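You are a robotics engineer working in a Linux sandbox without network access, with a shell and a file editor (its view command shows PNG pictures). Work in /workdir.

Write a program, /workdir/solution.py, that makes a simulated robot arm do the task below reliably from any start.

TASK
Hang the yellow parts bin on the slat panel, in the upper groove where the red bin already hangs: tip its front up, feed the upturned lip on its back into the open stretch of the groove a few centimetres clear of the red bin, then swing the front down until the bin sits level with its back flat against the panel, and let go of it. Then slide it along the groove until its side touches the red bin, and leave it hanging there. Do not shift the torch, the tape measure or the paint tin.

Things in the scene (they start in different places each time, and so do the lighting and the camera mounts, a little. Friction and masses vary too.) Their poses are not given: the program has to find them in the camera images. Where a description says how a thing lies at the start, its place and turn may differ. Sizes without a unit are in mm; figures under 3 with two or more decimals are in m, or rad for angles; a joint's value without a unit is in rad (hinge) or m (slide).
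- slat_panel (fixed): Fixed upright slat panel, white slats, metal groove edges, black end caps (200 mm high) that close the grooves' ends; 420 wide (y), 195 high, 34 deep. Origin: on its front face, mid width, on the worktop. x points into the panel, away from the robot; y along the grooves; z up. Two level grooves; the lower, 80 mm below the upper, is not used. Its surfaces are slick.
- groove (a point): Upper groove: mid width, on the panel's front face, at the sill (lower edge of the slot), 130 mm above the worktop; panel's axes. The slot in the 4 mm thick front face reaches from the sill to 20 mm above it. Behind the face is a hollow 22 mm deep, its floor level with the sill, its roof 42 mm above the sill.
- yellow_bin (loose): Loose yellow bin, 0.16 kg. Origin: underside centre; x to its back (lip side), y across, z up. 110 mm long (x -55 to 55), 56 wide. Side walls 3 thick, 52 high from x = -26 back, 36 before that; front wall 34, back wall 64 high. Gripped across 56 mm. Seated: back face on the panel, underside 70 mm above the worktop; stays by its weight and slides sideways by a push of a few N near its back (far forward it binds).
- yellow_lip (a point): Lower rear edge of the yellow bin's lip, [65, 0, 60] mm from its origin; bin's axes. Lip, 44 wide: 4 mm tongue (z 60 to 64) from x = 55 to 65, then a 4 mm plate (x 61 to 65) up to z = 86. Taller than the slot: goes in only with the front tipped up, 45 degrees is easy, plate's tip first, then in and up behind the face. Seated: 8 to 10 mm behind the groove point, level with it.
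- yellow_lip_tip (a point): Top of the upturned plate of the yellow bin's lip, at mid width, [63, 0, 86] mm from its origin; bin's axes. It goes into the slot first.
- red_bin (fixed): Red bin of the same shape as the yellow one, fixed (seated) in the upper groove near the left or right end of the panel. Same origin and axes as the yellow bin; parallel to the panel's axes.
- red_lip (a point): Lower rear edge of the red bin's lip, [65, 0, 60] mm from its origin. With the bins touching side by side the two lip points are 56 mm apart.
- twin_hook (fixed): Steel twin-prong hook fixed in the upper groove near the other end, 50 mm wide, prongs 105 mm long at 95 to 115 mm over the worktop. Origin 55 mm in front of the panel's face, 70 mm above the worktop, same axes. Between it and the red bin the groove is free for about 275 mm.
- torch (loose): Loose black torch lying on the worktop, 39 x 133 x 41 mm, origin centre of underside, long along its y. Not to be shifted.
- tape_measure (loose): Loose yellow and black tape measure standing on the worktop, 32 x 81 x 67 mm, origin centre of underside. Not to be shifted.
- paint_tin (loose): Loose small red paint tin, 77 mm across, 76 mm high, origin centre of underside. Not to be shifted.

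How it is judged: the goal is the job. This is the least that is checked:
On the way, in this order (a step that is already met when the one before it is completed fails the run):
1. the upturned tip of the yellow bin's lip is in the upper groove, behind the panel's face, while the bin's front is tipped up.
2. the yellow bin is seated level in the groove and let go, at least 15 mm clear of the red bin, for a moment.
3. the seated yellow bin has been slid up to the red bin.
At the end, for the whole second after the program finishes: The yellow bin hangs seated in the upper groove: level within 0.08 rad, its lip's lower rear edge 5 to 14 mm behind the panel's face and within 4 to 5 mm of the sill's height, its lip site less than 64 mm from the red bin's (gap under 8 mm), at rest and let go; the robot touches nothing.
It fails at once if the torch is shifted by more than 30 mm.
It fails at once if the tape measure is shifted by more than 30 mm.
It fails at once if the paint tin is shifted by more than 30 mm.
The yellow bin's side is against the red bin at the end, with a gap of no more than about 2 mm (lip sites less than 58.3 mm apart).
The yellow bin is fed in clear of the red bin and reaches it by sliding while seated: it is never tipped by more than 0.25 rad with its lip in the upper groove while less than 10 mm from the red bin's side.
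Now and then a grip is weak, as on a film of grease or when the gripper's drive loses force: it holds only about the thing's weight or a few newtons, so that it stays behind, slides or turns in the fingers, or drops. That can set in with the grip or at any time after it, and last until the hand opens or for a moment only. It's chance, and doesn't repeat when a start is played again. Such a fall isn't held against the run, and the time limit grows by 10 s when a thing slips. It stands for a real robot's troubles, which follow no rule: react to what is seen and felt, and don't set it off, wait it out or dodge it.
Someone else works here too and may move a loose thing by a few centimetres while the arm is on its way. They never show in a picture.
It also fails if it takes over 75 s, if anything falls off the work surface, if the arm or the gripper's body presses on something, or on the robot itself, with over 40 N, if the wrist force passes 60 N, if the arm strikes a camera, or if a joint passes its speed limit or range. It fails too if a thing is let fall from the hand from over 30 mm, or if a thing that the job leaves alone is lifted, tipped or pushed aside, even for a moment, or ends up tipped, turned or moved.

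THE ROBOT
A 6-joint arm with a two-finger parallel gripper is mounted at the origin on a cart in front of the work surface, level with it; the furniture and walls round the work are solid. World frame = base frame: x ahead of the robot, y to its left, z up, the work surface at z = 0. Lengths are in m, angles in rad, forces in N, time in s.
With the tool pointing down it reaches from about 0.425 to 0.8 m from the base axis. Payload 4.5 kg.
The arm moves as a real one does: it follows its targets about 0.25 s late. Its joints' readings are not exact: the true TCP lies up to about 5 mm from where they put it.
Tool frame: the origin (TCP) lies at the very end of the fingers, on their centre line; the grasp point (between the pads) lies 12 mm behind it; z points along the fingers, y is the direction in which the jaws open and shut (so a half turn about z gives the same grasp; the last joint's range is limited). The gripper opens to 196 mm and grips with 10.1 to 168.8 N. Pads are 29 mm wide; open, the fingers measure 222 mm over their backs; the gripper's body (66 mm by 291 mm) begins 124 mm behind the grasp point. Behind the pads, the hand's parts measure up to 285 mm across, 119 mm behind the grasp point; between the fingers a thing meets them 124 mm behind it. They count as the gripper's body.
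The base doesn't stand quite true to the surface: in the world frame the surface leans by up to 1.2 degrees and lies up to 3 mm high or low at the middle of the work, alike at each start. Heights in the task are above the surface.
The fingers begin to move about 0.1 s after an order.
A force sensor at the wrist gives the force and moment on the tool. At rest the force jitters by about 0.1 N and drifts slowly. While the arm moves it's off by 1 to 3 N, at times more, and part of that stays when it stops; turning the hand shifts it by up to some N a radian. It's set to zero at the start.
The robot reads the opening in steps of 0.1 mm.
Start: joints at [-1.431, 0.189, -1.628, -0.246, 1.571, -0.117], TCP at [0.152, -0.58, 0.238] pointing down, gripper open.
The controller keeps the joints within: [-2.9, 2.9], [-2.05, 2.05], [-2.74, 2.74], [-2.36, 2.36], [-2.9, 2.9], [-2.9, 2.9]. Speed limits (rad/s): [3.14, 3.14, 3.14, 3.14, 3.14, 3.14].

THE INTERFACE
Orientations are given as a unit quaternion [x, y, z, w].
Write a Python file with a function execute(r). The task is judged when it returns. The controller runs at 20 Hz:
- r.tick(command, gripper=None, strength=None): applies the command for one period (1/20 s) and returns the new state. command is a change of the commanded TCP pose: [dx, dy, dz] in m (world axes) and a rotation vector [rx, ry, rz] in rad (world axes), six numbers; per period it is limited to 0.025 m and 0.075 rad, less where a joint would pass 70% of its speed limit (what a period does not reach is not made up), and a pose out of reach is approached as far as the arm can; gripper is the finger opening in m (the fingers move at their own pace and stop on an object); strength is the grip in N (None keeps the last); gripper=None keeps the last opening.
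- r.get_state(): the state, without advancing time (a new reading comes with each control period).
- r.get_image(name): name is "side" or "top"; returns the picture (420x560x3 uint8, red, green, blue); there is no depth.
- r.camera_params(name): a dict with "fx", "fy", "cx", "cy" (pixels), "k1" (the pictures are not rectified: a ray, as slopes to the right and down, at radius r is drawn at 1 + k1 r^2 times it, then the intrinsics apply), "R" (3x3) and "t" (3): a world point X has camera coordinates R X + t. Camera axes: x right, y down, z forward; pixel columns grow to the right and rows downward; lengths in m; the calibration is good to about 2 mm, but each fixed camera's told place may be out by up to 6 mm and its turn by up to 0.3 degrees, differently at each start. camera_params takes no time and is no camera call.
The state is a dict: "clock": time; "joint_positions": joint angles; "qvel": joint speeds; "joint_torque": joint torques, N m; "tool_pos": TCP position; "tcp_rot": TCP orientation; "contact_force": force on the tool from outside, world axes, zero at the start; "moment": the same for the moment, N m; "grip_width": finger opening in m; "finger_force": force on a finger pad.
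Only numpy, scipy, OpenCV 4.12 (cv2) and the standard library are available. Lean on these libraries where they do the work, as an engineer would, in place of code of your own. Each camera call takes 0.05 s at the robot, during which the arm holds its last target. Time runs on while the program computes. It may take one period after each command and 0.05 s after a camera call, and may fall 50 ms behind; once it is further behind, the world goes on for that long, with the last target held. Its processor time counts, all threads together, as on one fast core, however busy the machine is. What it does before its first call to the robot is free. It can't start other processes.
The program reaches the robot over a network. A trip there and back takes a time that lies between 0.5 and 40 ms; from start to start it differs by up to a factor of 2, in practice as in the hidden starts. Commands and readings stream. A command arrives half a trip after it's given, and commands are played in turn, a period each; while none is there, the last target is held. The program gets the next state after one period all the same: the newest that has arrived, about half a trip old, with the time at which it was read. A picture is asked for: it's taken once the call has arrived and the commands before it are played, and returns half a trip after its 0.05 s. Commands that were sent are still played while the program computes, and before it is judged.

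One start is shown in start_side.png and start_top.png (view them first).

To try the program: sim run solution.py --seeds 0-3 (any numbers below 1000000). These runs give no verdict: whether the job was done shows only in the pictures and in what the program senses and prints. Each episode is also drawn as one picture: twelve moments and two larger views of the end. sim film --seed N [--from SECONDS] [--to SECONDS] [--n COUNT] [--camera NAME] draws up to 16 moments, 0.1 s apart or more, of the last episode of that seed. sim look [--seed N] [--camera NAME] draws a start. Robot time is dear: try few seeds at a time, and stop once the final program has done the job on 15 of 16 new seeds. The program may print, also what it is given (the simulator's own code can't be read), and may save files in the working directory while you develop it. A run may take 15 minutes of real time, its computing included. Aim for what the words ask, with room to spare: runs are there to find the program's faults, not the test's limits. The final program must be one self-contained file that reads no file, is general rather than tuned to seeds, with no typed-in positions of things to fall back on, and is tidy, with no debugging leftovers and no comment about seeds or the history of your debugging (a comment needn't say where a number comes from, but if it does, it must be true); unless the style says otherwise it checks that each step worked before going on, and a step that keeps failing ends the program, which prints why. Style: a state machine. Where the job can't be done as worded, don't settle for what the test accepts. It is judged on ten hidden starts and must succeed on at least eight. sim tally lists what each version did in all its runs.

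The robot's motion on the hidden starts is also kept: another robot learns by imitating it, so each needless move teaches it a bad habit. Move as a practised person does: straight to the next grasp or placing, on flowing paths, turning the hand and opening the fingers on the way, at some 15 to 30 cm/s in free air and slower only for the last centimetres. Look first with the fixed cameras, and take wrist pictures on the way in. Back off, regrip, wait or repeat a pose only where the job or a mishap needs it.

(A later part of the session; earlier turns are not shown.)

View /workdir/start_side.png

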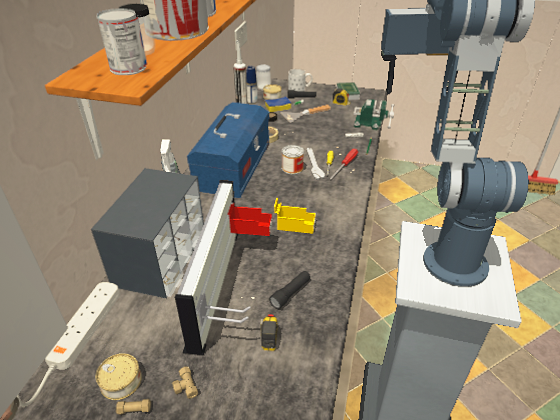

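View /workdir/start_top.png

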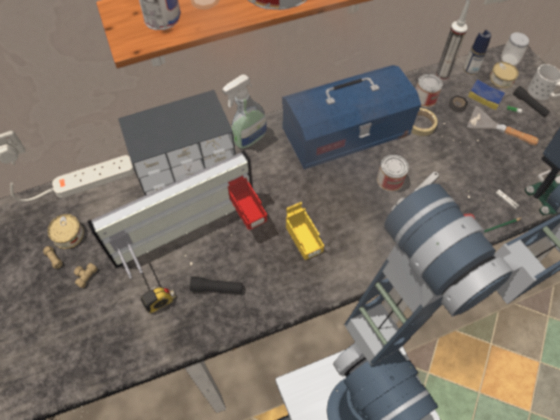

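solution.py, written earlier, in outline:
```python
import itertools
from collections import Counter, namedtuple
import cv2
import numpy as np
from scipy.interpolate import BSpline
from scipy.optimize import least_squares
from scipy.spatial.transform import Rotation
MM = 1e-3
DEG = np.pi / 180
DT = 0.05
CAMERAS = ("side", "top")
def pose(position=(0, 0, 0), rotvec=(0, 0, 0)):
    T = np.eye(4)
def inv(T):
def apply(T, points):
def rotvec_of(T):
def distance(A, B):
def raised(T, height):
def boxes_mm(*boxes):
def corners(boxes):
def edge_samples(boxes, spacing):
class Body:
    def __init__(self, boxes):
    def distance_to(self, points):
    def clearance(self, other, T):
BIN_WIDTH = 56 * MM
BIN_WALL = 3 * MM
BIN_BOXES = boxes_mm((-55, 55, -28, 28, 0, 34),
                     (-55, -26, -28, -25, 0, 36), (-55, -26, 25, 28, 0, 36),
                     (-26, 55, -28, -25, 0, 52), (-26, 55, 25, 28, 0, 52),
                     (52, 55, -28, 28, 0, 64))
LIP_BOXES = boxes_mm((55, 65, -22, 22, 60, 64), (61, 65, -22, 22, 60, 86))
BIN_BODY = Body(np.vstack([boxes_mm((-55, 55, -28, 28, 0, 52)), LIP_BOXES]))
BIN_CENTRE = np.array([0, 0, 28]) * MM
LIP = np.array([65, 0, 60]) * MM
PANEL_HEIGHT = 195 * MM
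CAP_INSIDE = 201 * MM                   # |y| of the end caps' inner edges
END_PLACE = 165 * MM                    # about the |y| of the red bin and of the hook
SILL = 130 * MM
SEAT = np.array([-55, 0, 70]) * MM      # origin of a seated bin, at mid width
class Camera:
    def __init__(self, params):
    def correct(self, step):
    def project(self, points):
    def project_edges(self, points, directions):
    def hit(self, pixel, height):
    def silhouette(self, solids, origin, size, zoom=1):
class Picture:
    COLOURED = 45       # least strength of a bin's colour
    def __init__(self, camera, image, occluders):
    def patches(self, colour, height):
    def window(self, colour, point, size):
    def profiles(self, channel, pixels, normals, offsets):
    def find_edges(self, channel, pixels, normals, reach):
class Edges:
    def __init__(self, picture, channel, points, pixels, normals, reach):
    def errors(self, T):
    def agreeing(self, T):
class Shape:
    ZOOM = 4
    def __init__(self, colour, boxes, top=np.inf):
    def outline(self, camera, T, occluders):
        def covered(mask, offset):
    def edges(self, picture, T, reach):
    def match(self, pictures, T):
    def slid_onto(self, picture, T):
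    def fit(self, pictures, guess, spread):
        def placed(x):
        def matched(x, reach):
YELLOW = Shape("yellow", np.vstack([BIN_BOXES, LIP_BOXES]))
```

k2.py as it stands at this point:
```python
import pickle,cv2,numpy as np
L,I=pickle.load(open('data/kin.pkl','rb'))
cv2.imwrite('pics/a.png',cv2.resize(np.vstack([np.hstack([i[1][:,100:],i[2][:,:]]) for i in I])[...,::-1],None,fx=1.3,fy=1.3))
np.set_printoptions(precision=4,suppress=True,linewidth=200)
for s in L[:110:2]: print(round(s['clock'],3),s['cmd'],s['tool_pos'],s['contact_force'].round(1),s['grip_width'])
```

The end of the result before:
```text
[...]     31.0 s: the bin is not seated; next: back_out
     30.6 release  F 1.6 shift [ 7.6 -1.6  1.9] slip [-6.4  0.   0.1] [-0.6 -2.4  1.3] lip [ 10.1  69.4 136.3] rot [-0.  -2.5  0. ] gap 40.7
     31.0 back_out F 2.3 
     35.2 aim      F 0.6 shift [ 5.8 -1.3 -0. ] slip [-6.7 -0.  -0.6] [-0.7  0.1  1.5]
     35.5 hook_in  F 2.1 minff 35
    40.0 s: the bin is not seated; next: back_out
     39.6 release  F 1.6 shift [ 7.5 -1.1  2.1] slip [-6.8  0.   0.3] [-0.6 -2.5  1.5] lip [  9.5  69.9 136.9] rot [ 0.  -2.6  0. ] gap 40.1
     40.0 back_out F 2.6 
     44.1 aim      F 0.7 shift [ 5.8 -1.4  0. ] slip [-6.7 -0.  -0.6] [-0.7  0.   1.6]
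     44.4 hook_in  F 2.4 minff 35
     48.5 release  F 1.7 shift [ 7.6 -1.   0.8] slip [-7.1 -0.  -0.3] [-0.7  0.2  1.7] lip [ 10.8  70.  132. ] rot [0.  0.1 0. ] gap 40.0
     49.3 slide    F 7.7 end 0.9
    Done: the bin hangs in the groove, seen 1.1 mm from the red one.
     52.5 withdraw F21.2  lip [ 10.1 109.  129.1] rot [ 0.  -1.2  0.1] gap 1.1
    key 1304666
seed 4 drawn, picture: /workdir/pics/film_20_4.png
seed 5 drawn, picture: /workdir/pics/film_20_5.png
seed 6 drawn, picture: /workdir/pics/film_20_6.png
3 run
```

```bash
cd /workdir; cat > lg.py <<'E'
import pickle,sys
from solution import *
np.set_printoptions(precision=1,suppress=True,linewidth=220,floatmode='fixed')
d=pickle.load(open(f'data/run_{sys.argv[1]}.pkl','rb')); t0,t1=map(float,sys.argv[2:4]); st=int(sys.argv[4]) if len(sys.argv)>4 else 2
Pn=d['panel']; n=[x for x in d['notes'] if x[0]=='aim']
for s in [s for s in d['L'] if t0<=s['clock']<=t1][::st]:
    tcp=pose(s['tool_pos'],Rotation.from_quat(s['tcp_rot']).as_rotvec()); B=inv(Pn)@n[0][4]@tcp@n[0][3] if n else np.eye(4)
    print('%.2f'%s['clock'],s['name'],'tcp',apply(inv(Pn),s['tool_pos'])*1e3,'err',(s['cmd']-s['tool_pos'])@Pn[:3,:3]*1e3,'lip',apply(B,LIP)*1e3-(0,0,130),'%.1f'%(rotvec_of(B)[1]/DEG),'F',s['f']@Pn[:3,:3],'w %.1f ff %.1f'%(s['grip_width']*1e3,s['finger_force']))
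E
cat > vw.py <<'E'
import pickle,sys
from solution import *
d=pickle.load(open(f'data/run_{sys.argv[1]}.pkl','rb')); sel=sys.argv[2].split(',')
C={n:Camera(p) for n,p in zip(CAMERAS,d['par'])}
for c,w in zip(C.values(),d['cw']): c.from_world=w
T=[]
for name,n,im,s in d['I']:
    if name not in sel: continue
    o=np.clip(C[n].project(s['tool_pos']-(0,0,0.06*(name in('withdraw','reach','find')))).astype(int)-50,0,(460,320))
    t=cv2.resize(im[o[1]:o[1]+100,o[0]:o[0]+100,::-1],None,fx=4,fy=4,interpolation=cv2.INTER_CUBIC); cv2.putText(t,'%s %.1f'%(name,s['clock']),(5,20),0,.7,(0,255,0),2); T.append(t)
T=T[:16]
while len(T)%4: T.append(T[0]*0)
cv2.imwrite('pics/a.png',np.vstack([np.hstack(T[i:i+4]) for i in range(0,len(T),4)]))
E
python3 lg.py 1307730 8.5 18; python3 lg.py 1299102 8.4 18;  python3 vw.py 1304666 aim,release
```

View /workdir/pics/a.png

```text
8.51 aim tcp [-104.5  -68.3  133.9] err [ 0.7  0.4 -0.8] lip [-32.6 -71.6  -8.7] 44.1 F [-0.1 -1.0 -3.3] w 55.8 ff 35.0
8.61 aim tcp [-104.1  -68.3  133.8] err [ 0.3  0.4 -0.7] lip [-32.2 -71.6  -8.9] 44.1 F [ 0.3 -1.4 -3.2] w 55.8 ff 35.0
8.71 aim tcp [-103.9  -68.3  133.8] err [ 0.1  0.4 -0.7] lip [-32.0 -71.6  -9.0] 44.1 F [ 0.3 -1.3 -3.0] w 55.8 ff 35.0
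8.96 hook_in tcp [-103.8  -68.3  133.7] err [ 0.5  0.6 -0.6] lip [-31.8 -71.7  -9.1] 44.2 F [-0.0 -0.1  0.1] w 55.8 ff 35.0
9.06 hook_in tcp [-103.6  -68.2  133.7] err [ 1.5  1.0 -0.6] lip [-31.7 -71.6  -9.1] 44.2 F [-0.3 -0.1  0.2] w 55.8 ff 35.0
9.16 hook_in tcp [-103.1  -68.2  133.7] err [ 2.7  1.4 -0.6] lip [-31.2 -71.6  -9.1] 44.2 F [-0.4  0.1  0.4] w 55.8 ff 35.0
9.26 hook_in tcp [-102.2  -68.0  133.6] err [ 4.2  1.9 -0.6] lip [-30.3 -71.4  -9.2] 44.3 F [-0.1 -0.1  0.3] w 55.8 ff 35.0
9.36 hook_in tcp [-100.8  -67.7  133.6] err [ 5.4  2.3 -0.6] lip [-28.9 -71.1  -9.4] 44.4 F [-0.1  0.0  0.6] w 55.8 ff 35.0
9.46 hook_in tcp [-98.8 -67.3 133.6] err [ 6.2  2.3 -0.6] lip [-26.9 -70.6  -9.6] 44.5 F [-0.2 -0.2  0.6] w 55.8 ff 35.0
9.56 hook_in tcp [-96.5 -66.6 133.6] err [ 6.7  1.8 -0.5] lip [-24.7 -69.8  -9.8] 44.7 F [ 0.0 -0.2  0.5] w 55.8 ff 35.0
9.66 hook_in tcp [-94.0 -65.9 133.5] err [6.8 1.1 0.4] lip [-22.2 -69.1 -10.0] 44.8 F [0.2 0.1 0.5] w 55.8 ff 35.0
9.76 hook_in tcp [-91.4 -65.5 133.7] err [6.6 0.6 1.7] lip [-19.6 -68.6  -9.9] 44.9 F [-0.3 -0.2  0.1] w 55.8 ff 35.0
9.86 hook_in tcp [-88.9 -65.0 134.3] err [6.2 0.2 3.0] lip [-17.1 -68.1  -9.3] 44.9 F [-0.4 -0.3  0.4] w 55.8 ff 35.0
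9.96 hook_in tcp [-86.5 -64.6 135.5] err [ 5.8 -0.2  3.8] lip [-14.8 -67.6  -8.2] 44.9 F [-0.3 -0.6 -0.0] w 55.8 ff 35.0
10.06 hook_in tcp [-84.3 -64.5 137.0] err [ 5.5 -0.3  4.3] lip [-12.5 -67.5  -6.7] 44.9 F [-0.6  0.1 -0.4] w 55.8 ff 35.0
10.16 hook_in tcp [-82.1 -64.7 138.8] err [ 5.3 -0.1  4.5] lip [-10.3 -67.7  -4.9] 44.9 F [-0.5  0.1 -0.0] w 55.8 ff 35.0
10.26 hook_in tcp [-80.0 -64.9 140.6] err [5.2 0.1 4.6] lip [ -8.2 -67.9  -3.0] 44.9 F [-0.1  0.4 -0.1] w 55.8 ff 35.0
10.36 hook_in tcp [-78.0 -65.0 142.6] err [5.2 0.2 4.3] lip [ -6.2 -68.1  -1.1] 44.9 F [-0.1  0.3 -0.9] w 55.8 ff 34.9
10.46 hook_in tcp [-76.0 -65.1 144.4] err [5.1 0.3 2.9] lip [ -4.2 -68.2   0.8] 44.9 F [-0.3  0.0 -0.0] w 55.8 ff 35.0
10.56 hook_in tcp [-74.2 -65.2 145.8] err [ 4.6  0.4 -0.4] lip [ -2.4 -68.3   2.4] 44.7 F [0.9 0.2 0.2] w 55.8 ff 35.0
10.66 hook_in tcp [-72.2 -65.5 145.7] err [ 3.5  0.6 -3.2] lip [ -0.3 -68.5   3.1] 44.1 F [ 0.1  0.2 -0.2] w 55.8 ff 35.0
10.76 hook_in tcp [-70.2 -65.9 145.0] err [ 2.2  1.0 -5.3] lip [  2.0 -68.9   4.0] 42.7 F [ 0.2 -0.5 -0.3] w 55.8 ff 35.0
10.86 hook_in tcp [-68.8 -65.9 143.2] err [ 1.5  1.1 -6.4] lip [  3.6 -69.0   4.4] 40.9 F [0.0 0.3 0.1] w 55.8 ff 35.0
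10.96 hook_in tcp [-67.7 -65.9 140.9] err [ 1.1  1.1 -7.0] lip [  5.0 -68.9   4.6] 38.9 F [0.7 0.1 0.6] w 55.8 ff 35.0
11.06 hook_in tcp [-66.7 -65.8 138.2] err [ 0.9  1.0 -7.2] lip [  6.0 -68.9   4.6] 36.7 F [-0.5  1.2  0.8] w 55.8 ff 35.0
11.16 hook_in tcp [-65.9 -65.8 135.4] err [ 0.8  1.0 -7.3] lip [  6.8 -68.9   4.6] 34.4 F [-0.2 -0.1  0.9] w 55.8 ff 35.0
11.26 hook_in tcp [-65.2 -65.8 132.5] err [ 0.9  1.0 -7.3] lip [  7.5 -68.9   4.6] 32.1 F [-0.3  0.6  0.6] w 55.8 ff 35.0
11.36 hook_in tcp [-64.4 -65.8 129.5] err [ 1.0  1.0 -7.2] lip [  8.0 -68.8   4.5] 29.8 F [-1.1  0.2  0.3] w 55.8 ff 35.0
11.46 hook_in tcp [-63.6 -65.8 126.6] err [ 1.1  1.0 -7.2] lip [  8.5 -68.8   4.4] 27.4 F [0.1 0.6 0.6] w 55.8 ff 35.0
11.56 hook_in tcp [-62.8 -65.8 123.6] err [ 1.3  1.0 -7.2] lip [  8.8 -68.8   4.4] 25.0 F [-0.9  0.3  0.3] w 55.8 ff 35.0
11.66 hook_in tcp [-61.8 -65.8 120.6] err [ 1.5  1.0 -7.3] lip [  9.1 -68.8   4.2] 22.6 F [0.2 1.0 0.4] w 55.8 ff 35.0
11.76 hook_in tcp [-60.9 -65.8 117.6] err [ 1.7  0.9 -7.3] lip [  9.4 -68.8   4.1] 20.2 F [-0.3  1.2  0.0] w 55.8 ff 35.0
11.86 hook_in tcp [-59.8 -65.7 114.5] err [ 1.9  0.9 -7.4] lip [  9.7 -68.8   3.8] 17.8 F [-1.0 -0.6  1.1] w 55.8 ff 35.0
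11.96 hook_in tcp [-58.9 -65.6 111.2] err [ 2.3  0.8 -7.3] lip [  9.6 -68.6   3.3] 15.5 F [-5.4 -0.5  4.6] w 55.8 ff 34.9
12.06 hook_in tcp [-58.2 -65.3 107.8] err [ 1.3  0.5 -3.7] lip [  9.3 -68.3   2.5] 13.2 F [-9.8 -0.3  4.7] w 55.8 ff 34.9
12.16 hook_in tcp [-57.6 -65.3 105.3] err [ 0.4  0.4 -1.2] lip [  9.0 -68.3   2.1] 11.3 F [-6.1  1.0  2.9] w 55.8 ff 34.9
12.26 hook_in tcp [-57.2 -65.5 104.4] err [ 1.3  0.7 -3.4] lip [  8.8 -68.5   2.4] 10.2 F [-1.9  1.3  0.7] w 55.8 ff 34.9
12.36 hook_in tcp [-56.6 -65.7 103.6] err [ 2.2  0.9 -5.8] lip [  8.8 -68.7   2.8] 9.1 F [-1.6  0.2  0.9] w 55.8 ff 34.9
12.46 hook_in tcp [-55.6 -65.7 102.1] err [ 2.4  0.9 -7.0] lip [  9.0 -68.7   3.2] 7.5 F [-6.0 -0.9  2.8] w 55.8 ff 34.9
12.56 hook_in tcp [-54.6 -65.4  99.5] err [ 1.7  0.6 -5.3] lip [  8.9 -68.4   2.4] 5.7 F [-8.9 -0.3  3.2] w 55.8 ff 34.9
12.66 hook_in tcp [-53.8 -65.2  97.0] err [ 0.5  0.4 -2.8] lip [  8.6 -68.2   1.7] 4.0 F [-6.9  0.7  2.4] w 55.8 ff 34.9
12.76 hook_in tcp [-53.2 -65.3  95.8] err [ 0.2  0.5 -2.5] lip [  8.5 -68.3   1.8] 2.9 F [-3.9  1.1  1.1] w 55.8 ff 34.9
12.86 hook_in tcp [-52.8 -65.6  95.4] err [ 0.4  0.7 -3.2] lip [  8.4 -68.6   2.0] 2.2 F [-2.3  0.6  0.6] w 55.8 ff 34.9
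12.96 hook_in tcp [-52.4 -65.6  94.7] err [ 0.2  0.7 -3.0] lip [  8.4 -68.6   2.1] 1.5 F [-2.1  0.2  1.2] w 55.8 ff 34.9
13.06 hook_in tcp [-52.0 -65.6  93.9] err [-0.2  0.8 -2.2] lip [  8.3 -68.7   2.0] 0.8 F [-1.6  0.0  0.7] w 55.8 ff 35.0
13.16 hook_in tcp [-51.9 -65.5  93.1] err [-0.3  0.7 -1.4] lip [  8.1 -68.6   1.7] 0.4 F [-0.6  0.2  0.3] w 55.8 ff 35.0
13.26 release tcp [-51.9 -65.4  92.7] err [-0.2  0.6 -1.0] lip [  7.9 -68.5   1.4] 0.1 F [-0.8  0.6  0.8] w 55.8 ff 35.0
13.36 release tcp [-51.9 -65.3  92.5] err [-0.2  0.5 -0.8] lip [  7.8 -68.4   1.4] 0.0 F [-1.0  0.4  0.9] w 55.8 ff 35.0
13.46 release tcp [-51.9 -65.3  92.4] err [-0.2  0.5 -0.7] lip [  7.7 -68.3   1.3] -0.0 F [-0.7  0.4  0.9] w 55.8 ff 35.0
13.56 release tcp [-52.0 -65.2  92.3] err [-0.2  0.4 -0.6] lip [  7.7 -68.3   1.3] -0.1 F [-0.6  0.3  0.8] w 55.8 ff 35.0
13.81 release tcp [-52.0 -65.2  92.3] err [-0.1  0.4 -0.6] lip [  7.6 -68.3   1.2] -0.1 F [-0.7  0.3  0.8] w 55.8 ff 35.0
13.91 release tcp [-51.9 -65.2  92.4] err [-0.3  0.4 -0.7] lip [  7.7 -68.3   1.4] -0.1 F [-0.7  0.3  2.4] w 64.9 ff 0.0
14.01 slide tcp [-51.9 -65.2  92.4] err [-0.1  0.4 -0.0] lip [  7.7 -68.3   1.4] -0.1 F [-0.7  0.4  2.5] w 72.8 ff 0.0
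14.11 slide tcp [-51.9 -65.2  92.4] err [0.7 0.4 3.7] lip [  7.7 -68.3   1.4] -0.1 F [-0.6  0.3  2.1] w 73.8 ff 0.0
14.21 slide tcp [-52.3 -65.3  92.3] err [ 2.8  0.4 10.8] lip [  7.4 -68.3   1.2] -0.0 F [-0.9  0.3  1.5] w 74.0 ff 0.0
14.31 slide tcp [-51.8 -65.3  94.8] err [ 5.4  0.2 18.3] lip [  7.9 -68.3   3.7] 0.1 F [-1.3  0.5  0.6] w 74.0 ff 0.0
14.41 slide tcp [-50.2 -65.2 100.6] err [ 8.5  0.1 24.2] lip [  9.5 -68.3   9.5] 0.0 F [-0.2 -0.5  1.5] w 74.0 ff 0.0
14.51 slide tcp [-47.3 -65.2 108.9] err [11.2 -0.0 24.1] lip [ 12.4 -68.4  17.8] 0.0 F [-0.5 -1.0  3.0] w 74.0 ff 0.0
14.61 slide tcp [-43.4 -65.2 118.3] err [12.5 -0.0 18.5] lip [ 16.4 -68.5  27.1] 0.1 F [-0.8 -0.4  2.7] w 74.0 ff 0.0
14.71 slide tcp [-38.6 -65.3 126.6] err [10.9  0.0 10.9] lip [ 21.1 -68.6  35.4] 0.1 F [-1.7  0.7  2.1] w 74.0 ff 0.0
14.81 slide tcp [-34.1 -65.4 132.2] err [6.7 0.1 5.3] lip [ 25.7 -68.7  41.0] 0.1 F [-0.6 -0.9  3.0] w 74.0 ff 0.0
14.91 slide tcp [-30.8 -65.5 135.2] err [3.5 0.2 2.3] lip [ 29.0 -68.9  44.0] 0.1 F [-0.0 -0.0  1.4] w 65.0 ff 0.0
15.01 slide tcp [-29.0 -65.6 136.8] err [1.6 0.3 0.7] lip [ 30.8 -69.0  45.5] 0.1 F [-0.5 -0.2  2.2] w 44.6 ff 0.0
15.11 slide tcp [-28.1 -65.6 137.6] err [ 0.7  0.4 -2.0] lip [ 31.7 -69.1  46.3] 0.2 F [-0.4  0.1 -0.1] w 22.6 ff 0.0
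15.21 slide tcp [-27.6 -65.7 138.0] err [ 0.2  0.4 -7.0] lip [ 32.2 -69.1  46.8] 0.1 F [-0.0  0.2  0.9] w 5.3 ff 0.0
15.31 slide tcp [-27.1 -65.6 136.9] err [ -0.3   0.1 -13.0] lip [ 32.7 -69.0  45.7] 0.1 F [0.3 0.3 0.4] w 2.4 ff 0.0
15.41 slide tcp [-26.6 -65.6 133.7] err [ -0.7  -0.4 -17.8] lip [ 33.1 -69.0  42.5] 0.1 F [-0.1 -0.1  1.1] w 2.0 ff 0.0
15.51 slide tcp [-26.8 -65.8 127.8] err [ -0.5  -1.3 -19.8] lip [ 32.9 -69.2  36.6] 0.1 F [-0.4  0.3  0.3] w 2.0 ff 0.0
15.61 slide tcp [-27.0 -66.3 120.7] err [ -0.3  -4.6 -19.2] lip [ 32.8 -69.7  29.4] 0.2 F [-0.3  0.8  0.4] w 2.0 ff 0.0
15.71 slide tcp [-27.1 -67.4 113.3] err [ -0.2 -11.4 -11.8] lip [ 32.7 -70.8  22.0] 0.2 F [-0.3 -0.1  0.1] w 2.0 ff 0.0
15.81 slide tcp [-27.3 -70.8 107.5] err [ -0.0 -15.4  -6.0] lip [ 32.5 -74.2  16.1] 0.2 F [-1.1  0.9 -0.4] w 2.0 ff 0.0
15.91 slide tcp [-27.3 -76.2 104.5] err [ -0.1 -16.1  -3.1] lip [ 32.6 -79.6  13.2] 0.2 F [-0.4  0.5 -0.6] w 2.0 ff 0.0
16.01 slide tcp [-27.0 -82.1 103.3] err [ -0.3 -15.4  -1.8] lip [ 32.8 -85.5  12.0] 0.2 F [-0.4  0.8  1.1] w 2.0 ff 0.7
16.11 slide tcp [-27.2 -88.3 101.9] err [ -0.1 -13.4  -0.4] lip [ 32.6 -91.7  10.6] 0.2 F [-0.2  1.4  0.6] w 2.0 ff 0.7
16.21 slide tcp [-27.2 -93.9 101.7] err [ -0.1 -11.4  -0.2] lip [ 32.6 -97.3  10.3] 0.2 F [-1.7  1.8  1.6] w 2.0 ff 0.7
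16.31 slide tcp [-27.2 -98.7 101.7] err [-0.1 -9.6 -0.2] lip [  32.6 -102.1   10.4] 0.2 F [-0.0  0.8  0.5] w 2.0 ff 0.6
16.41 slide tcp [ -27.2 -102.9  101.7] err [-0.1 -7.9 -0.3] lip [  32.6 -106.3   10.5] 0.2 F [-0.0  1.3  0.2] w 2.0 ff 0.4
16.51 slide tcp [ -27.3 -106.3  101.8] err [-0.1 -6.5 -0.3] lip [  32.6 -109.7   10.5] 0.2 F [ 0.4  1.2 -0.0] w 2.0 ff 0.4
16.61 slide tcp [ -27.3 -109.2  101.8] err [-0.1 -5.4 -0.3] lip [  32.5 -112.6   10.5] 0.2 F [ 1.3  0.1 -0.4] w 2.0 ff 0.3
16.71 slide tcp [ -27.3 -111.6  101.9] err [-0.0 -4.5 -0.4] lip [  32.5 -115.0   10.6] 0.2 F [ 0.6  0.6 -0.3] w 2.0 ff 0.3
16.81 slide tcp [ -27.3 -113.6  101.9] err [-0.0 -3.7 -0.4] lip [  32.5 -117.0   10.6] 0.2 F [-0.1  0.9  0.1] w 2.0 ff 0.3
16.91 slide tcp [ -27.4 -113.9  102.0] err [ 0.0 -4.3 -0.5] lip [  32.5 -117.4   10.7] 0.2 F [ 1.9  6.9 -1.8] w 1.9 ff 3.4
17.01 withdraw tcp [ -27.5 -113.9  102.1] err [ 0.1 -1.7 -0.2] lip [  32.4 -117.4   10.8] 0.2 F [ 3.1 10.7 -2.4] w 1.9 ff 5.3
17.11 withdraw tcp [ -27.5 -113.9  102.2] err [0.2 3.7 4.0] lip [  32.3 -117.4   10.9] 0.2 F [ 2.5 11.1 -3.3] w 1.9 ff 5.3
17.21 withdraw tcp [ -27.8 -113.9  102.6] err [ 0.5  6.5 14.6] lip [  32.1 -117.3   11.2] 0.2 F [ 1.4  4.7 -2.5] w 1.9 ff 2.2
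17.31 withdraw tcp [ -27.8 -113.4  105.8] err [-1.0  6.1 27.2] lip [  32.0 -116.9   14.5] 0.2 F [-0.9  0.1 -0.5] w 2.0 ff 0.0
17.41 withdraw tcp [ -27.6 -111.0  114.1] err [-8.0  3.8 37.2] lip [  32.2 -114.5   22.9] 0.2 F [ 0.2 -0.4 -0.8] w 2.0 ff 0.0
17.51 withdraw tcp [ -29.0 -109.6  126.6] err [-14.4   2.4  40.9] lip [  30.8 -113.0   35.4] 0.2 F [ 0.3  1.3 -0.2] w 2.0 ff 0.0
17.61 withdraw tcp [ -33.0 -108.8  141.9] err [-17.0   1.7  37.5] lip [  26.8 -112.3   50.7] 0.1 F [0.8 0.0 0.3] w 2.0 ff 0.0
17.71 withdraw tcp [ -38.6 -108.3  157.2] err [-16.0   1.3  30.1] lip [  21.2 -111.8   66.1] 0.1 F [0.6 0.9 0.7] w 2.0 ff 0.0
17.81 withdraw tcp [ -44.5 -108.1  170.3] err [-12.5   1.1  21.0] lip [  15.2 -111.5   79.2] 0.1 F [-0.4 -0.2  2.4] w 2.0 ff 0.0
17.91 withdraw tcp [ -49.6 -107.9  180.2] err [-7.8  1.0 11.8] lip [  10.1 -111.4   89.1] 0.0 F [-1.2  1.5  0.4] w 2.0 ff 0.0
8.40 aim tcp [-104.0   67.6  133.7] err [ 0.2  0.4 -0.6] lip [-35.2  64.1  -2.9] 44.7 F [ 2.9  0.1 -1.9] w 55.9 ff 34.9
8.63 hook_in tcp [-103.8   67.6  133.7] err [ 0.6  0.6 -0.9] lip [-35.0  64.1  -3.0] 44.8 F [ 0.1  0.1 -0.1] w 55.9 ff 34.9
8.73 hook_in tcp [-103.6   67.7  133.6] err [ 1.4  0.8 -1.4] lip [-34.8  64.2  -3.1] 44.8 F [ 0.1 -0.1  0.0] w 55.9 ff 34.9
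8.83 hook_in tcp [-103.2   67.8  133.3] err [ 2.5  1.1 -2.1] lip [-34.3  64.3  -3.4] 44.8 F [-0.1 -0.1  0.5] w 55.9 ff 34.9
8.93 hook_in tcp [-102.3   68.1  132.8] err [ 3.8  1.4 -2.7] lip [-33.5  64.6  -3.9] 44.8 F [-0.2 -0.2  0.5] w 55.9 ff 17.2
9.03 hook_in tcp [-101.0   68.5  132.1] err [ 4.9  1.6 -3.2] lip [-32.1  65.0  -4.6] 44.8 F [-0.3 -0.4 -0.3] w 55.8 ff 34.7
9.13 hook_in tcp [-99.2  69.0 131.1] err [ 5.6  1.6 -3.4] lip [-30.4  65.5  -5.6] 44.8 F [-0.3  0.6  0.4] w 55.8 ff 35.0
9.23 hook_in tcp [-97.1  69.6 130.0] err [ 6.1  1.5 -3.3] lip [-28.3  66.2  -6.8] 44.9 F [-0.5 -0.2  0.2] w 55.8 ff 35.0
9.33 hook_in tcp [-94.8  70.2 128.9] err [ 6.5  1.2 -2.8] lip [-26.0  66.8  -7.9] 44.9 F [0.2 0.3 0.6] w 55.8 ff 35.0
9.43 hook_in tcp [-92.3  70.6 128.0] err [ 6.8  0.8 -1.4] lip [-23.5  67.2  -8.9] 44.9 F [-0.6  0.2 -0.4] w 55.8 ff 35.0
9.53 hook_in tcp [-89.7  70.8 127.4] err [6.7 0.6 0.4] lip [-20.9  67.4  -9.5] 44.9 F [-0.3 -0.5 -0.5] w 55.8 ff 35.0
9.63 hook_in tcp [-87.0  70.9 127.5] err [6.2 0.5 2.0] lip [-18.2  67.6  -9.4] 44.9 F [0.0 0.0 0.2] w 55.8 ff 35.0
9.73 hook_in tcp [-84.5  71.0 128.2] err [5.7 0.4 3.2] lip [-15.7  67.6  -8.6] 44.9 F [0.5 0.1 0.1] w 55.8 ff 35.0
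9.83 hook_in tcp [-82.1  71.0 129.5] err [5.3 0.4 3.9] lip [-13.3  67.7  -7.3] 44.9 F [-0.5 -0.1  0.5] w 55.8 ff 35.0
9.93 hook_in tcp [-80.0  71.0 131.2] err [5.1 0.4 4.2] lip [-11.1  67.7  -5.7] 44.9 F [-0.2  0.2 -0.2] w 55.8 ff 35.0
10.03 hook_in tcp [-77.9  71.0 133.0] err [5.0 0.4 4.4] lip [-9.1 67.7 -3.9] 44.9 F [-0.3 -0.3  0.3] w 55.8 ff 35.0
10.13 hook_in tcp [-75.9  71.0 134.9] err [5.0 0.4 4.4] lip [-7.1 67.7 -2.0] 44.9 F [0.2 0.4 0.1] w 55.8 ff 35.0
10.23 hook_in tcp [-73.9  71.0 136.8] err [5.0 0.4 3.7] lip [-5.1 67.7 -0.0] 44.9 F [ 0.4 -0.2 -0.2] w 55.8 ff 35.0
10.33 hook_in tcp [-71.9  71.0 138.5] err [4.9 0.4 1.5] lip [-3.1 67.6  1.8] 44.8 F [-0.1 -0.0  0.4] w 55.8 ff 35.0
10.43 hook_in tcp [-70.2  70.7 139.0] err [ 4.4  0.7 -1.4] lip [-1.3 67.4  2.7] 44.4 F [-0.6  1.0 -0.5] w 55.8 ff 35.0
10.53 hook_in tcp [-67.7  70.4 138.8] err [ 2.9  1.0 -3.9] lip [ 1.2 67.0  3.7] 43.3 F [0.5 0.1 0.3] w 55.8 ff 35.0
10.63 hook_in tcp [-66.0  70.4 137.5] err [ 2.1  1.0 -5.3] lip [ 3.0 67.0  4.3] 41.7 F [0.2 0.4 0.1] w 55.8 ff 35.0
10.73 hook_in tcp [-64.7  70.4 135.5] err [ 1.7  1.0 -5.9] lip [ 4.4 67.1  4.5] 39.8 F [0.2 0.5 0.7] w 55.8 ff 35.0
10.83 hook_in tcp [-63.5  70.5 133.2] err [ 1.4  0.9 -6.2] lip [ 5.5 67.2  4.6] 37.6 F [-0.5  0.2 -0.1] w 55.8 ff 35.0
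10.93 hook_in tcp [-62.5  70.6 130.6] err [ 1.3  0.8 -6.3] lip [ 6.4 67.2  4.6] 35.4 F [-1.1  0.1  0.3] w 55.8 ff 35.0
11.03 hook_in tcp [-61.6  70.6 128.0] err [ 1.3  0.8 -6.3] lip [ 7.1 67.3  4.5] 33.1 F [-0.9  0.4  1.8] w 55.8 ff 35.0
11.13 hook_in tcp [-60.6  70.6 125.3] err [ 1.4  0.8 -6.3] lip [ 7.7 67.3  4.5] 30.8 F [-0.8  0.4  0.3] w 55.8 ff 35.0
11.23 hook_in tcp [-59.6  70.6 122.6] err [ 1.5  0.8 -6.2] lip [ 8.2 67.3  4.4] 28.4 F [-0.5 -0.2 -0.2] w 55.8 ff 35.0
11.33 hook_in tcp [-58.7  70.6 120.0] err [ 1.6  0.8 -6.2] lip [ 8.6 67.3  4.4] 26.0 F [-0.8 -0.5  0.0] w 55.8 ff 35.0
11.43 hook_in tcp [-57.6  70.6 117.3] err [ 1.8  0.8 -6.2] lip [ 8.9 67.4  4.3] 23.6 F [-2.1 -0.2  0.9] w 55.8 ff 35.0
11.53 hook_in tcp [-56.5  70.7 114.6] err [ 1.9  0.7 -6.3] lip [ 9.2 67.4  4.2] 21.3 F [-1.3 -0.3  0.4] w 55.8 ff 35.0
11.63 hook_in tcp [-55.4  70.7 111.8] err [ 2.1  0.7 -6.3] lip [ 9.5 67.4  3.9] 18.9 F [-1.1  0.4  0.7] w 55.8 ff 35.0
11.73 hook_in tcp [-54.1  70.7 109.0] err [ 2.2  0.7 -6.4] lip [ 9.7 67.4  3.7] 16.5 F [-2.0 -0.2 -0.5] w 55.8 ff 35.0
11.83 hook_in tcp [-52.9  70.8 106.1] err [ 2.5  0.6 -6.4] lip [ 9.8 67.5  3.2] 14.1 F [-4.9 -1.0  2.4] w 55.8 ff 35.0
11.93 hook_in tcp [-52.1  71.1 103.0] err [ 3.0  0.3 -6.2] lip [ 9.4 67.9  2.4] 11.8 F [-7.4 -0.9  2.8] w 55.8 ff 35.0
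12.03 hook_in tcp [-51.0  71.3 100.7] err [ 1.6  0.1 -3.9] lip [ 9.2 68.0  2.4] 9.5 F [-11.2  -1.8   3.9] w 55.8 ff 35.0
12.13 hook_in tcp [-50.2  71.4  99.0] err [ 0.3  0.0 -2.1] lip [ 9.0 68.1  2.5] 7.6 F [-7.1  0.2  1.9] w 55.8 ff 35.0
12.23 hook_in tcp [-49.7  71.2  98.3] err [ 0.4  0.2 -2.9] lip [ 8.9 67.8  2.8] 6.6 F [-4.0  0.5  0.1] w 55.8 ff 35.0
12.33 hook_in tcp [-49.3  70.9  97.9] err [ 1.2  0.5 -4.8] lip [ 8.8 67.6  3.1] 5.8 F [-4.6  0.5  0.3] w 55.8 ff 35.0
12.43 hook_in tcp [-48.6  71.0  96.6] err [ 1.5  0.4 -5.2] lip [ 8.7 67.7  2.9] 4.7 F [-5.5 -0.3  0.7] w 55.8 ff 35.0
12.53 hook_in tcp [-47.9  71.1  94.8] err [ 1.2  0.3 -4.5] lip [ 8.5 67.8  2.3] 3.4 F [-5.4 -0.6  0.3] w 55.8 ff 35.0
12.63 hook_in tcp [-47.2  71.1  93.1] err [ 0.6  0.3 -3.2] lip [ 8.4 67.8  1.7] 2.1 F [-4.8 -0.4 -0.0] w 55.8 ff 35.0
12.73 hook_in tcp [-46.9  71.1  91.8] err [ 0.2  0.3 -2.0] lip [ 8.1 67.8  1.3] 1.2 F [-6.7  0.1  0.0] w 55.8 ff 35.0
12.83 hook_in tcp [-47.0  71.1  90.8] err [ 0.1  0.3 -1.0] lip [ 7.5 67.8  0.8] 0.6 F [-8.0 -0.3  0.7] w 55.8 ff 35.0
12.93 hook_in tcp [-47.1  71.2  90.5] err [-0.2  0.2 -0.6] lip [ 7.2 67.8  0.7] 0.3 F [-8.1 -0.6  0.7] w 55.8 ff 35.0
13.03 hook_in tcp [-47.2  71.2  90.4] err [-0.4  0.2 -0.5] lip [ 7.0 67.8  0.7] 0.1 F [-6.0  0.4 -1.1] w 55.8 ff 35.0
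13.13 release tcp [-47.2  71.1  90.4] err [-0.5  0.3 -0.5] lip [ 6.9 67.7  0.9] 0.0 F [-4.9  0.8 -1.9] w 55.8 ff 35.0
13.23 release tcp [-47.2  71.0  90.5] err [-0.5  0.4 -0.6] lip [ 6.9 67.6  1.0] -0.0 F [-3.4  0.9 -2.2] w 55.8 ff 35.0
13.46 release tcp [-47.2  70.9  90.6] err [-0.5  0.5 -0.7] lip [ 6.8 67.6  1.2] -0.1 F [-0.5  1.1 -2.4] w 55.8 ff 35.0
13.56 release tcp [-47.0  70.8  90.7] err [-0.6  0.6 -0.8] lip [ 6.9 67.4  1.3] -0.1 F [-2.3 -0.1  1.3] w 58.3 ff 0.0
13.66 release tcp [-46.9  70.7  90.8] err [-0.7  0.7 -0.9] lip [ 7.1 67.3  1.4] -0.2 F [-2.1 -0.0  0.6] w 71.3 ff 0.0
13.76 slide tcp [-47.1  70.7  90.7] err [-0.4  0.7  1.3] lip [ 6.9 67.3  1.3] -0.1 F [-2.2 -0.3  0.5] w 73.7 ff 0.0
13.86 slide tcp [-47.3  70.6  90.5] err [0.4 0.7 6.9] lip [ 6.7 67.3  1.1] -0.1 F [-2.1 -0.1  0.3] w 74.0 ff 0.0
13.96 slide tcp [-48.0  70.4  91.6] err [ 2.2  0.8 14.6] lip [ 6.1 67.1  2.0] 0.1 F [-2.4 -0.0 -0.1] w 74.0 ff 0.0
14.06 slide tcp [-47.6  71.0  96.2] err [ 4.2  0.2 21.8] lip [ 6.6 67.6  6.6] 0.1 F [-3.0 -0.2 -1.1] w 74.0 ff 0.0
14.16 slide tcp [-46.2  71.1 103.7] err [ 6.8 -0.1 25.0] lip [ 8.1 67.8 14.0] 0.2 F [-3.8 -0.2  0.3] w 74.0 ff 0.0
14.26 slide tcp [-43.9  71.2 113.2] err [ 9.4 -0.2 21.9] lip [10.5 67.8 23.3] 0.4 F [-2.2  0.1 -0.5] w 74.0 ff 0.0
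14.36 slide tcp [-40.5  71.2 122.5] err [10.3 -0.3 14.5] lip [14.0 67.7 32.6] 0.5 F [-2.1 -0.3  0.8] w 74.0 ff 0.0
14.46 slide tcp [-36.5  71.1 129.6] err [ 7.8 -0.2  7.5] lip [18.0 67.7 39.6] 0.6 F [-2.0 -0.2  1.2] w 74.0 ff 0.0
14.56 slide tcp [-33.0  70.9 133.7] err [ 4.3 -0.0  3.4] lip [21.6 67.4 43.7] 0.7 F [-1.9 -0.5  1.7] w 71.4 ff 0.0
14.66 slide tcp [-30.9  70.7 135.7] err [2.1 0.2 1.5] lip [23.8 67.2 45.5] 0.7 F [-2.2 -0.0  1.0] w 53.4 ff 0.0
14.76 slide tcp [-29.8  70.6 136.6] err [ 1.0  0.4 -0.1] lip [24.9 67.0 46.4] 0.8 F [-0.2 -0.2  0.0] w 31.8 ff 0.0
14.86 slide tcp [-29.2  70.5 137.0] err [ 0.5  0.4 -3.8] lip [25.4 67.0 46.9] 0.8 F [-0.3 -0.2 -0.3] w 10.0 ff 0.0
14.96 slide tcp [-28.9  70.5 137.1] err [ 0.2  0.5 -9.7] lip [25.7 67.0 46.9] 0.8 F [-0.7  0.0  0.2] w 3.0 ff 0.0
15.06 slide tcp [-28.1  70.9 135.4] err [ -0.6   0.5 -15.9] lip [26.5 67.3 45.4] 0.7 F [-0.5  0.7  0.5] w 2.1 ff 0.0
15.16 slide tcp [-28.1  70.9 130.4] err [ -0.6   1.2 -18.8] lip [26.4 67.3 40.3] 0.7 F [-0.5  0.2  0.2] w 2.0 ff 0.0
15.26 slide tcp [-28.2  70.9 123.5] err [ -0.5   2.9 -19.8] lip [26.4 67.4 33.4] 0.7 F [-1.5  0.1 -0.3] w 2.0 ff 0.0
15.36 slide tcp [-28.2  71.3 116.1] err [ -0.5   9.2 -14.9] lip [26.5 67.8 25.9] 0.8 F [-0.0 -0.8 -0.9] w 2.0 ff 0.0
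15.46 slide tcp [-28.5  73.7 109.2] err [-0.2 14.7 -8.1] lip [26.2 70.1 19.0] 0.8 F [ 0.4 -0.2 -0.0] w 2.0 ff 0.0
15.56 slide tcp [-29.3  78.2 104.5] err [ 0.6 16.9 -3.3] lip [25.5 74.6 14.2] 0.9 F [-1.3 -0.5 -1.8] w 2.0 ff 0.0
15.66 slide tcp [-28.7  84.2 103.1] err [-0.0 16.5 -2.0] lip [26.0 80.7 12.9] 0.8 F [-0.2 -2.8  0.1] w 2.0 ff 0.5
15.76 slide tcp [-28.4  90.9 102.7] err [-0.3 14.5 -1.5] lip [26.2 87.3 12.5] 0.7 F [-1.4 -0.9  0.1] w 2.0 ff 0.7
15.86 slide tcp [-28.3  96.6 102.4] err [-0.4 12.7 -1.2] lip [26.3 93.1 12.2] 0.7 F [-0.1 -2.2  0.9] w 2.0 ff 0.7
15.96 slide tcp [-28.4 101.7 102.1] err [-0.4 10.9 -1.0] lip [26.3 98.1 12.0] 0.7 F [-0.9 -1.5  0.3] w 2.0 ff 0.7
16.06 slide tcp [-28.4 106.0 102.0] err [-0.3  9.3 -0.8] lip [ 26.2 102.4  11.8] 0.7 F [-0.4 -2.4  1.6] w 2.0 ff 0.9
16.16 slide tcp [-28.4 109.7 101.9] err [-0.3  7.9 -0.8] lip [ 26.2 106.1  11.8] 0.7 F [-0.0 -2.2  0.7] w 2.0 ff 0.7
16.26 slide tcp [-28.5 112.8 101.8] err [-0.2  6.7 -0.6] lip [ 26.1 109.2  11.6] 0.8 F [ 0.4 -1.7  0.8] w 2.0 ff 0.8
16.36 slide tcp [-28.6 115.4 101.7] err [-0.2  5.7 -0.6] lip [ 26.1 111.8  11.5] 0.8 F [ 0.0 -1.6  1.0] w 2.0 ff 0.7
16.46 slide tcp [-28.6 117.5 101.7] err [-0.1  4.8 -0.5] lip [ 26.1 114.0  11.5] 0.8 F [ 1.0 -1.3  0.7] w 2.0 ff 0.7
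16.56 slide tcp [-28.6 119.4 101.7] err [-0.1  4.1 -0.5] lip [ 26.0 115.8  11.5] 0.8 F [ 0.8 -1.6 -0.0] w 2.0 ff 0.6
16.66 slide tcp [-28.6 120.9 101.6] err [-0.1  3.5 -0.5] lip [ 26.0 117.3  11.5] 0.8 F [ 0.2 -1.2  0.6] w 2.0 ff 0.6
16.76 slide tcp [-28.5 121.3 101.5] err [-0.2  3.8 -0.4] lip [ 26.1 117.9  11.4] 0.8 F [ -8.0 -10.4   8.5] w 1.9 ff 5.2
16.86 withdraw tcp [-28.4 121.4 101.5] err [-0.3  1.2  0.1] lip [ 26.3 118.0  11.4] 0.7 F [-13.3 -16.2  13.2] w 1.9 ff 8.1
16.96 withdraw tcp [-28.3 121.4 101.5] err [-0.2 -4.1  4.5] lip [ 26.3 118.0  11.4] 0.7 F [-11.1 -14.9  11.5] w 1.8 ff 7.7
17.06 withdraw tcp [-28.6 121.1 101.8] err [ 0.3 -6.7 15.1] lip [ 26.0 117.7  11.7] 0.8 F [ 0.4 -0.9 -1.9] w 1.9 ff 0.4
17.16 withdraw tcp [-29.0 119.5 105.8] err [-0.9 -5.3 27.0] lip [ 25.7 116.0  15.5] 0.8 F [ 1.0 -0.3 -1.2] w 2.0 ff 0.0
17.26 withdraw tcp [-29.5 116.7 113.9] err [-7.1 -2.5 37.3] lip [ 25.2 113.3  23.6] 0.9 F [ 0.9 -0.5 -0.5] w 2.0 ff 0.0
17.36 withdraw tcp [-31.1 115.2 126.8] err [-13.5  -1.0  40.4] lip [ 23.6 111.8  36.6] 0.8 F [ 0.0 -0.7  0.4] w 2.0 ff 0.0
17.46 withdraw tcp [-35.1 114.6 142.3] err [-16.1  -0.3  36.9] lip [ 19.6 111.1  52.0] 0.8 F [-0.3  0.2 -0.0] w 2.0 ff 0.0
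17.56 withdraw tcp [-40.7 114.4 157.4] err [-15.0  -0.1  29.6] lip [ 13.9 110.9  67.2] 0.8 F [-1.0 -0.8  1.5] w 2.0 ff 0.0
17.66 withdraw tcp [-46.6 114.3 170.2] err [-11.5   0.0  20.7] lip [  8.0 110.8  80.1] 0.7 F [-1.5 -0.9 -0.3] w 2.0 ff 0.0
17.76 withdraw tcp [-51.6 114.2 179.8] err [-6.9  0.1 11.7] lip [  3.0 110.7  89.7] 0.7 F [-0.6  0.5 -1.3] w 2.0 ff 0.0
17.86 withdraw tcp [-54.9 114.1 185.9] err [-3.6  0.2  5.6] lip [ -0.3 110.6  95.8] 0.7 F [-0.9 -1.2 -0.7] w 2.0 ff 0.0
17.96 withdraw tcp [-56.8 114.0 189.0] err [-1.7  0.4  2.5] lip [ -2.2 110.5  98.9] 0.7 F [-0.6 -0.1 -0.8] w 2.0 ff 0.0
```

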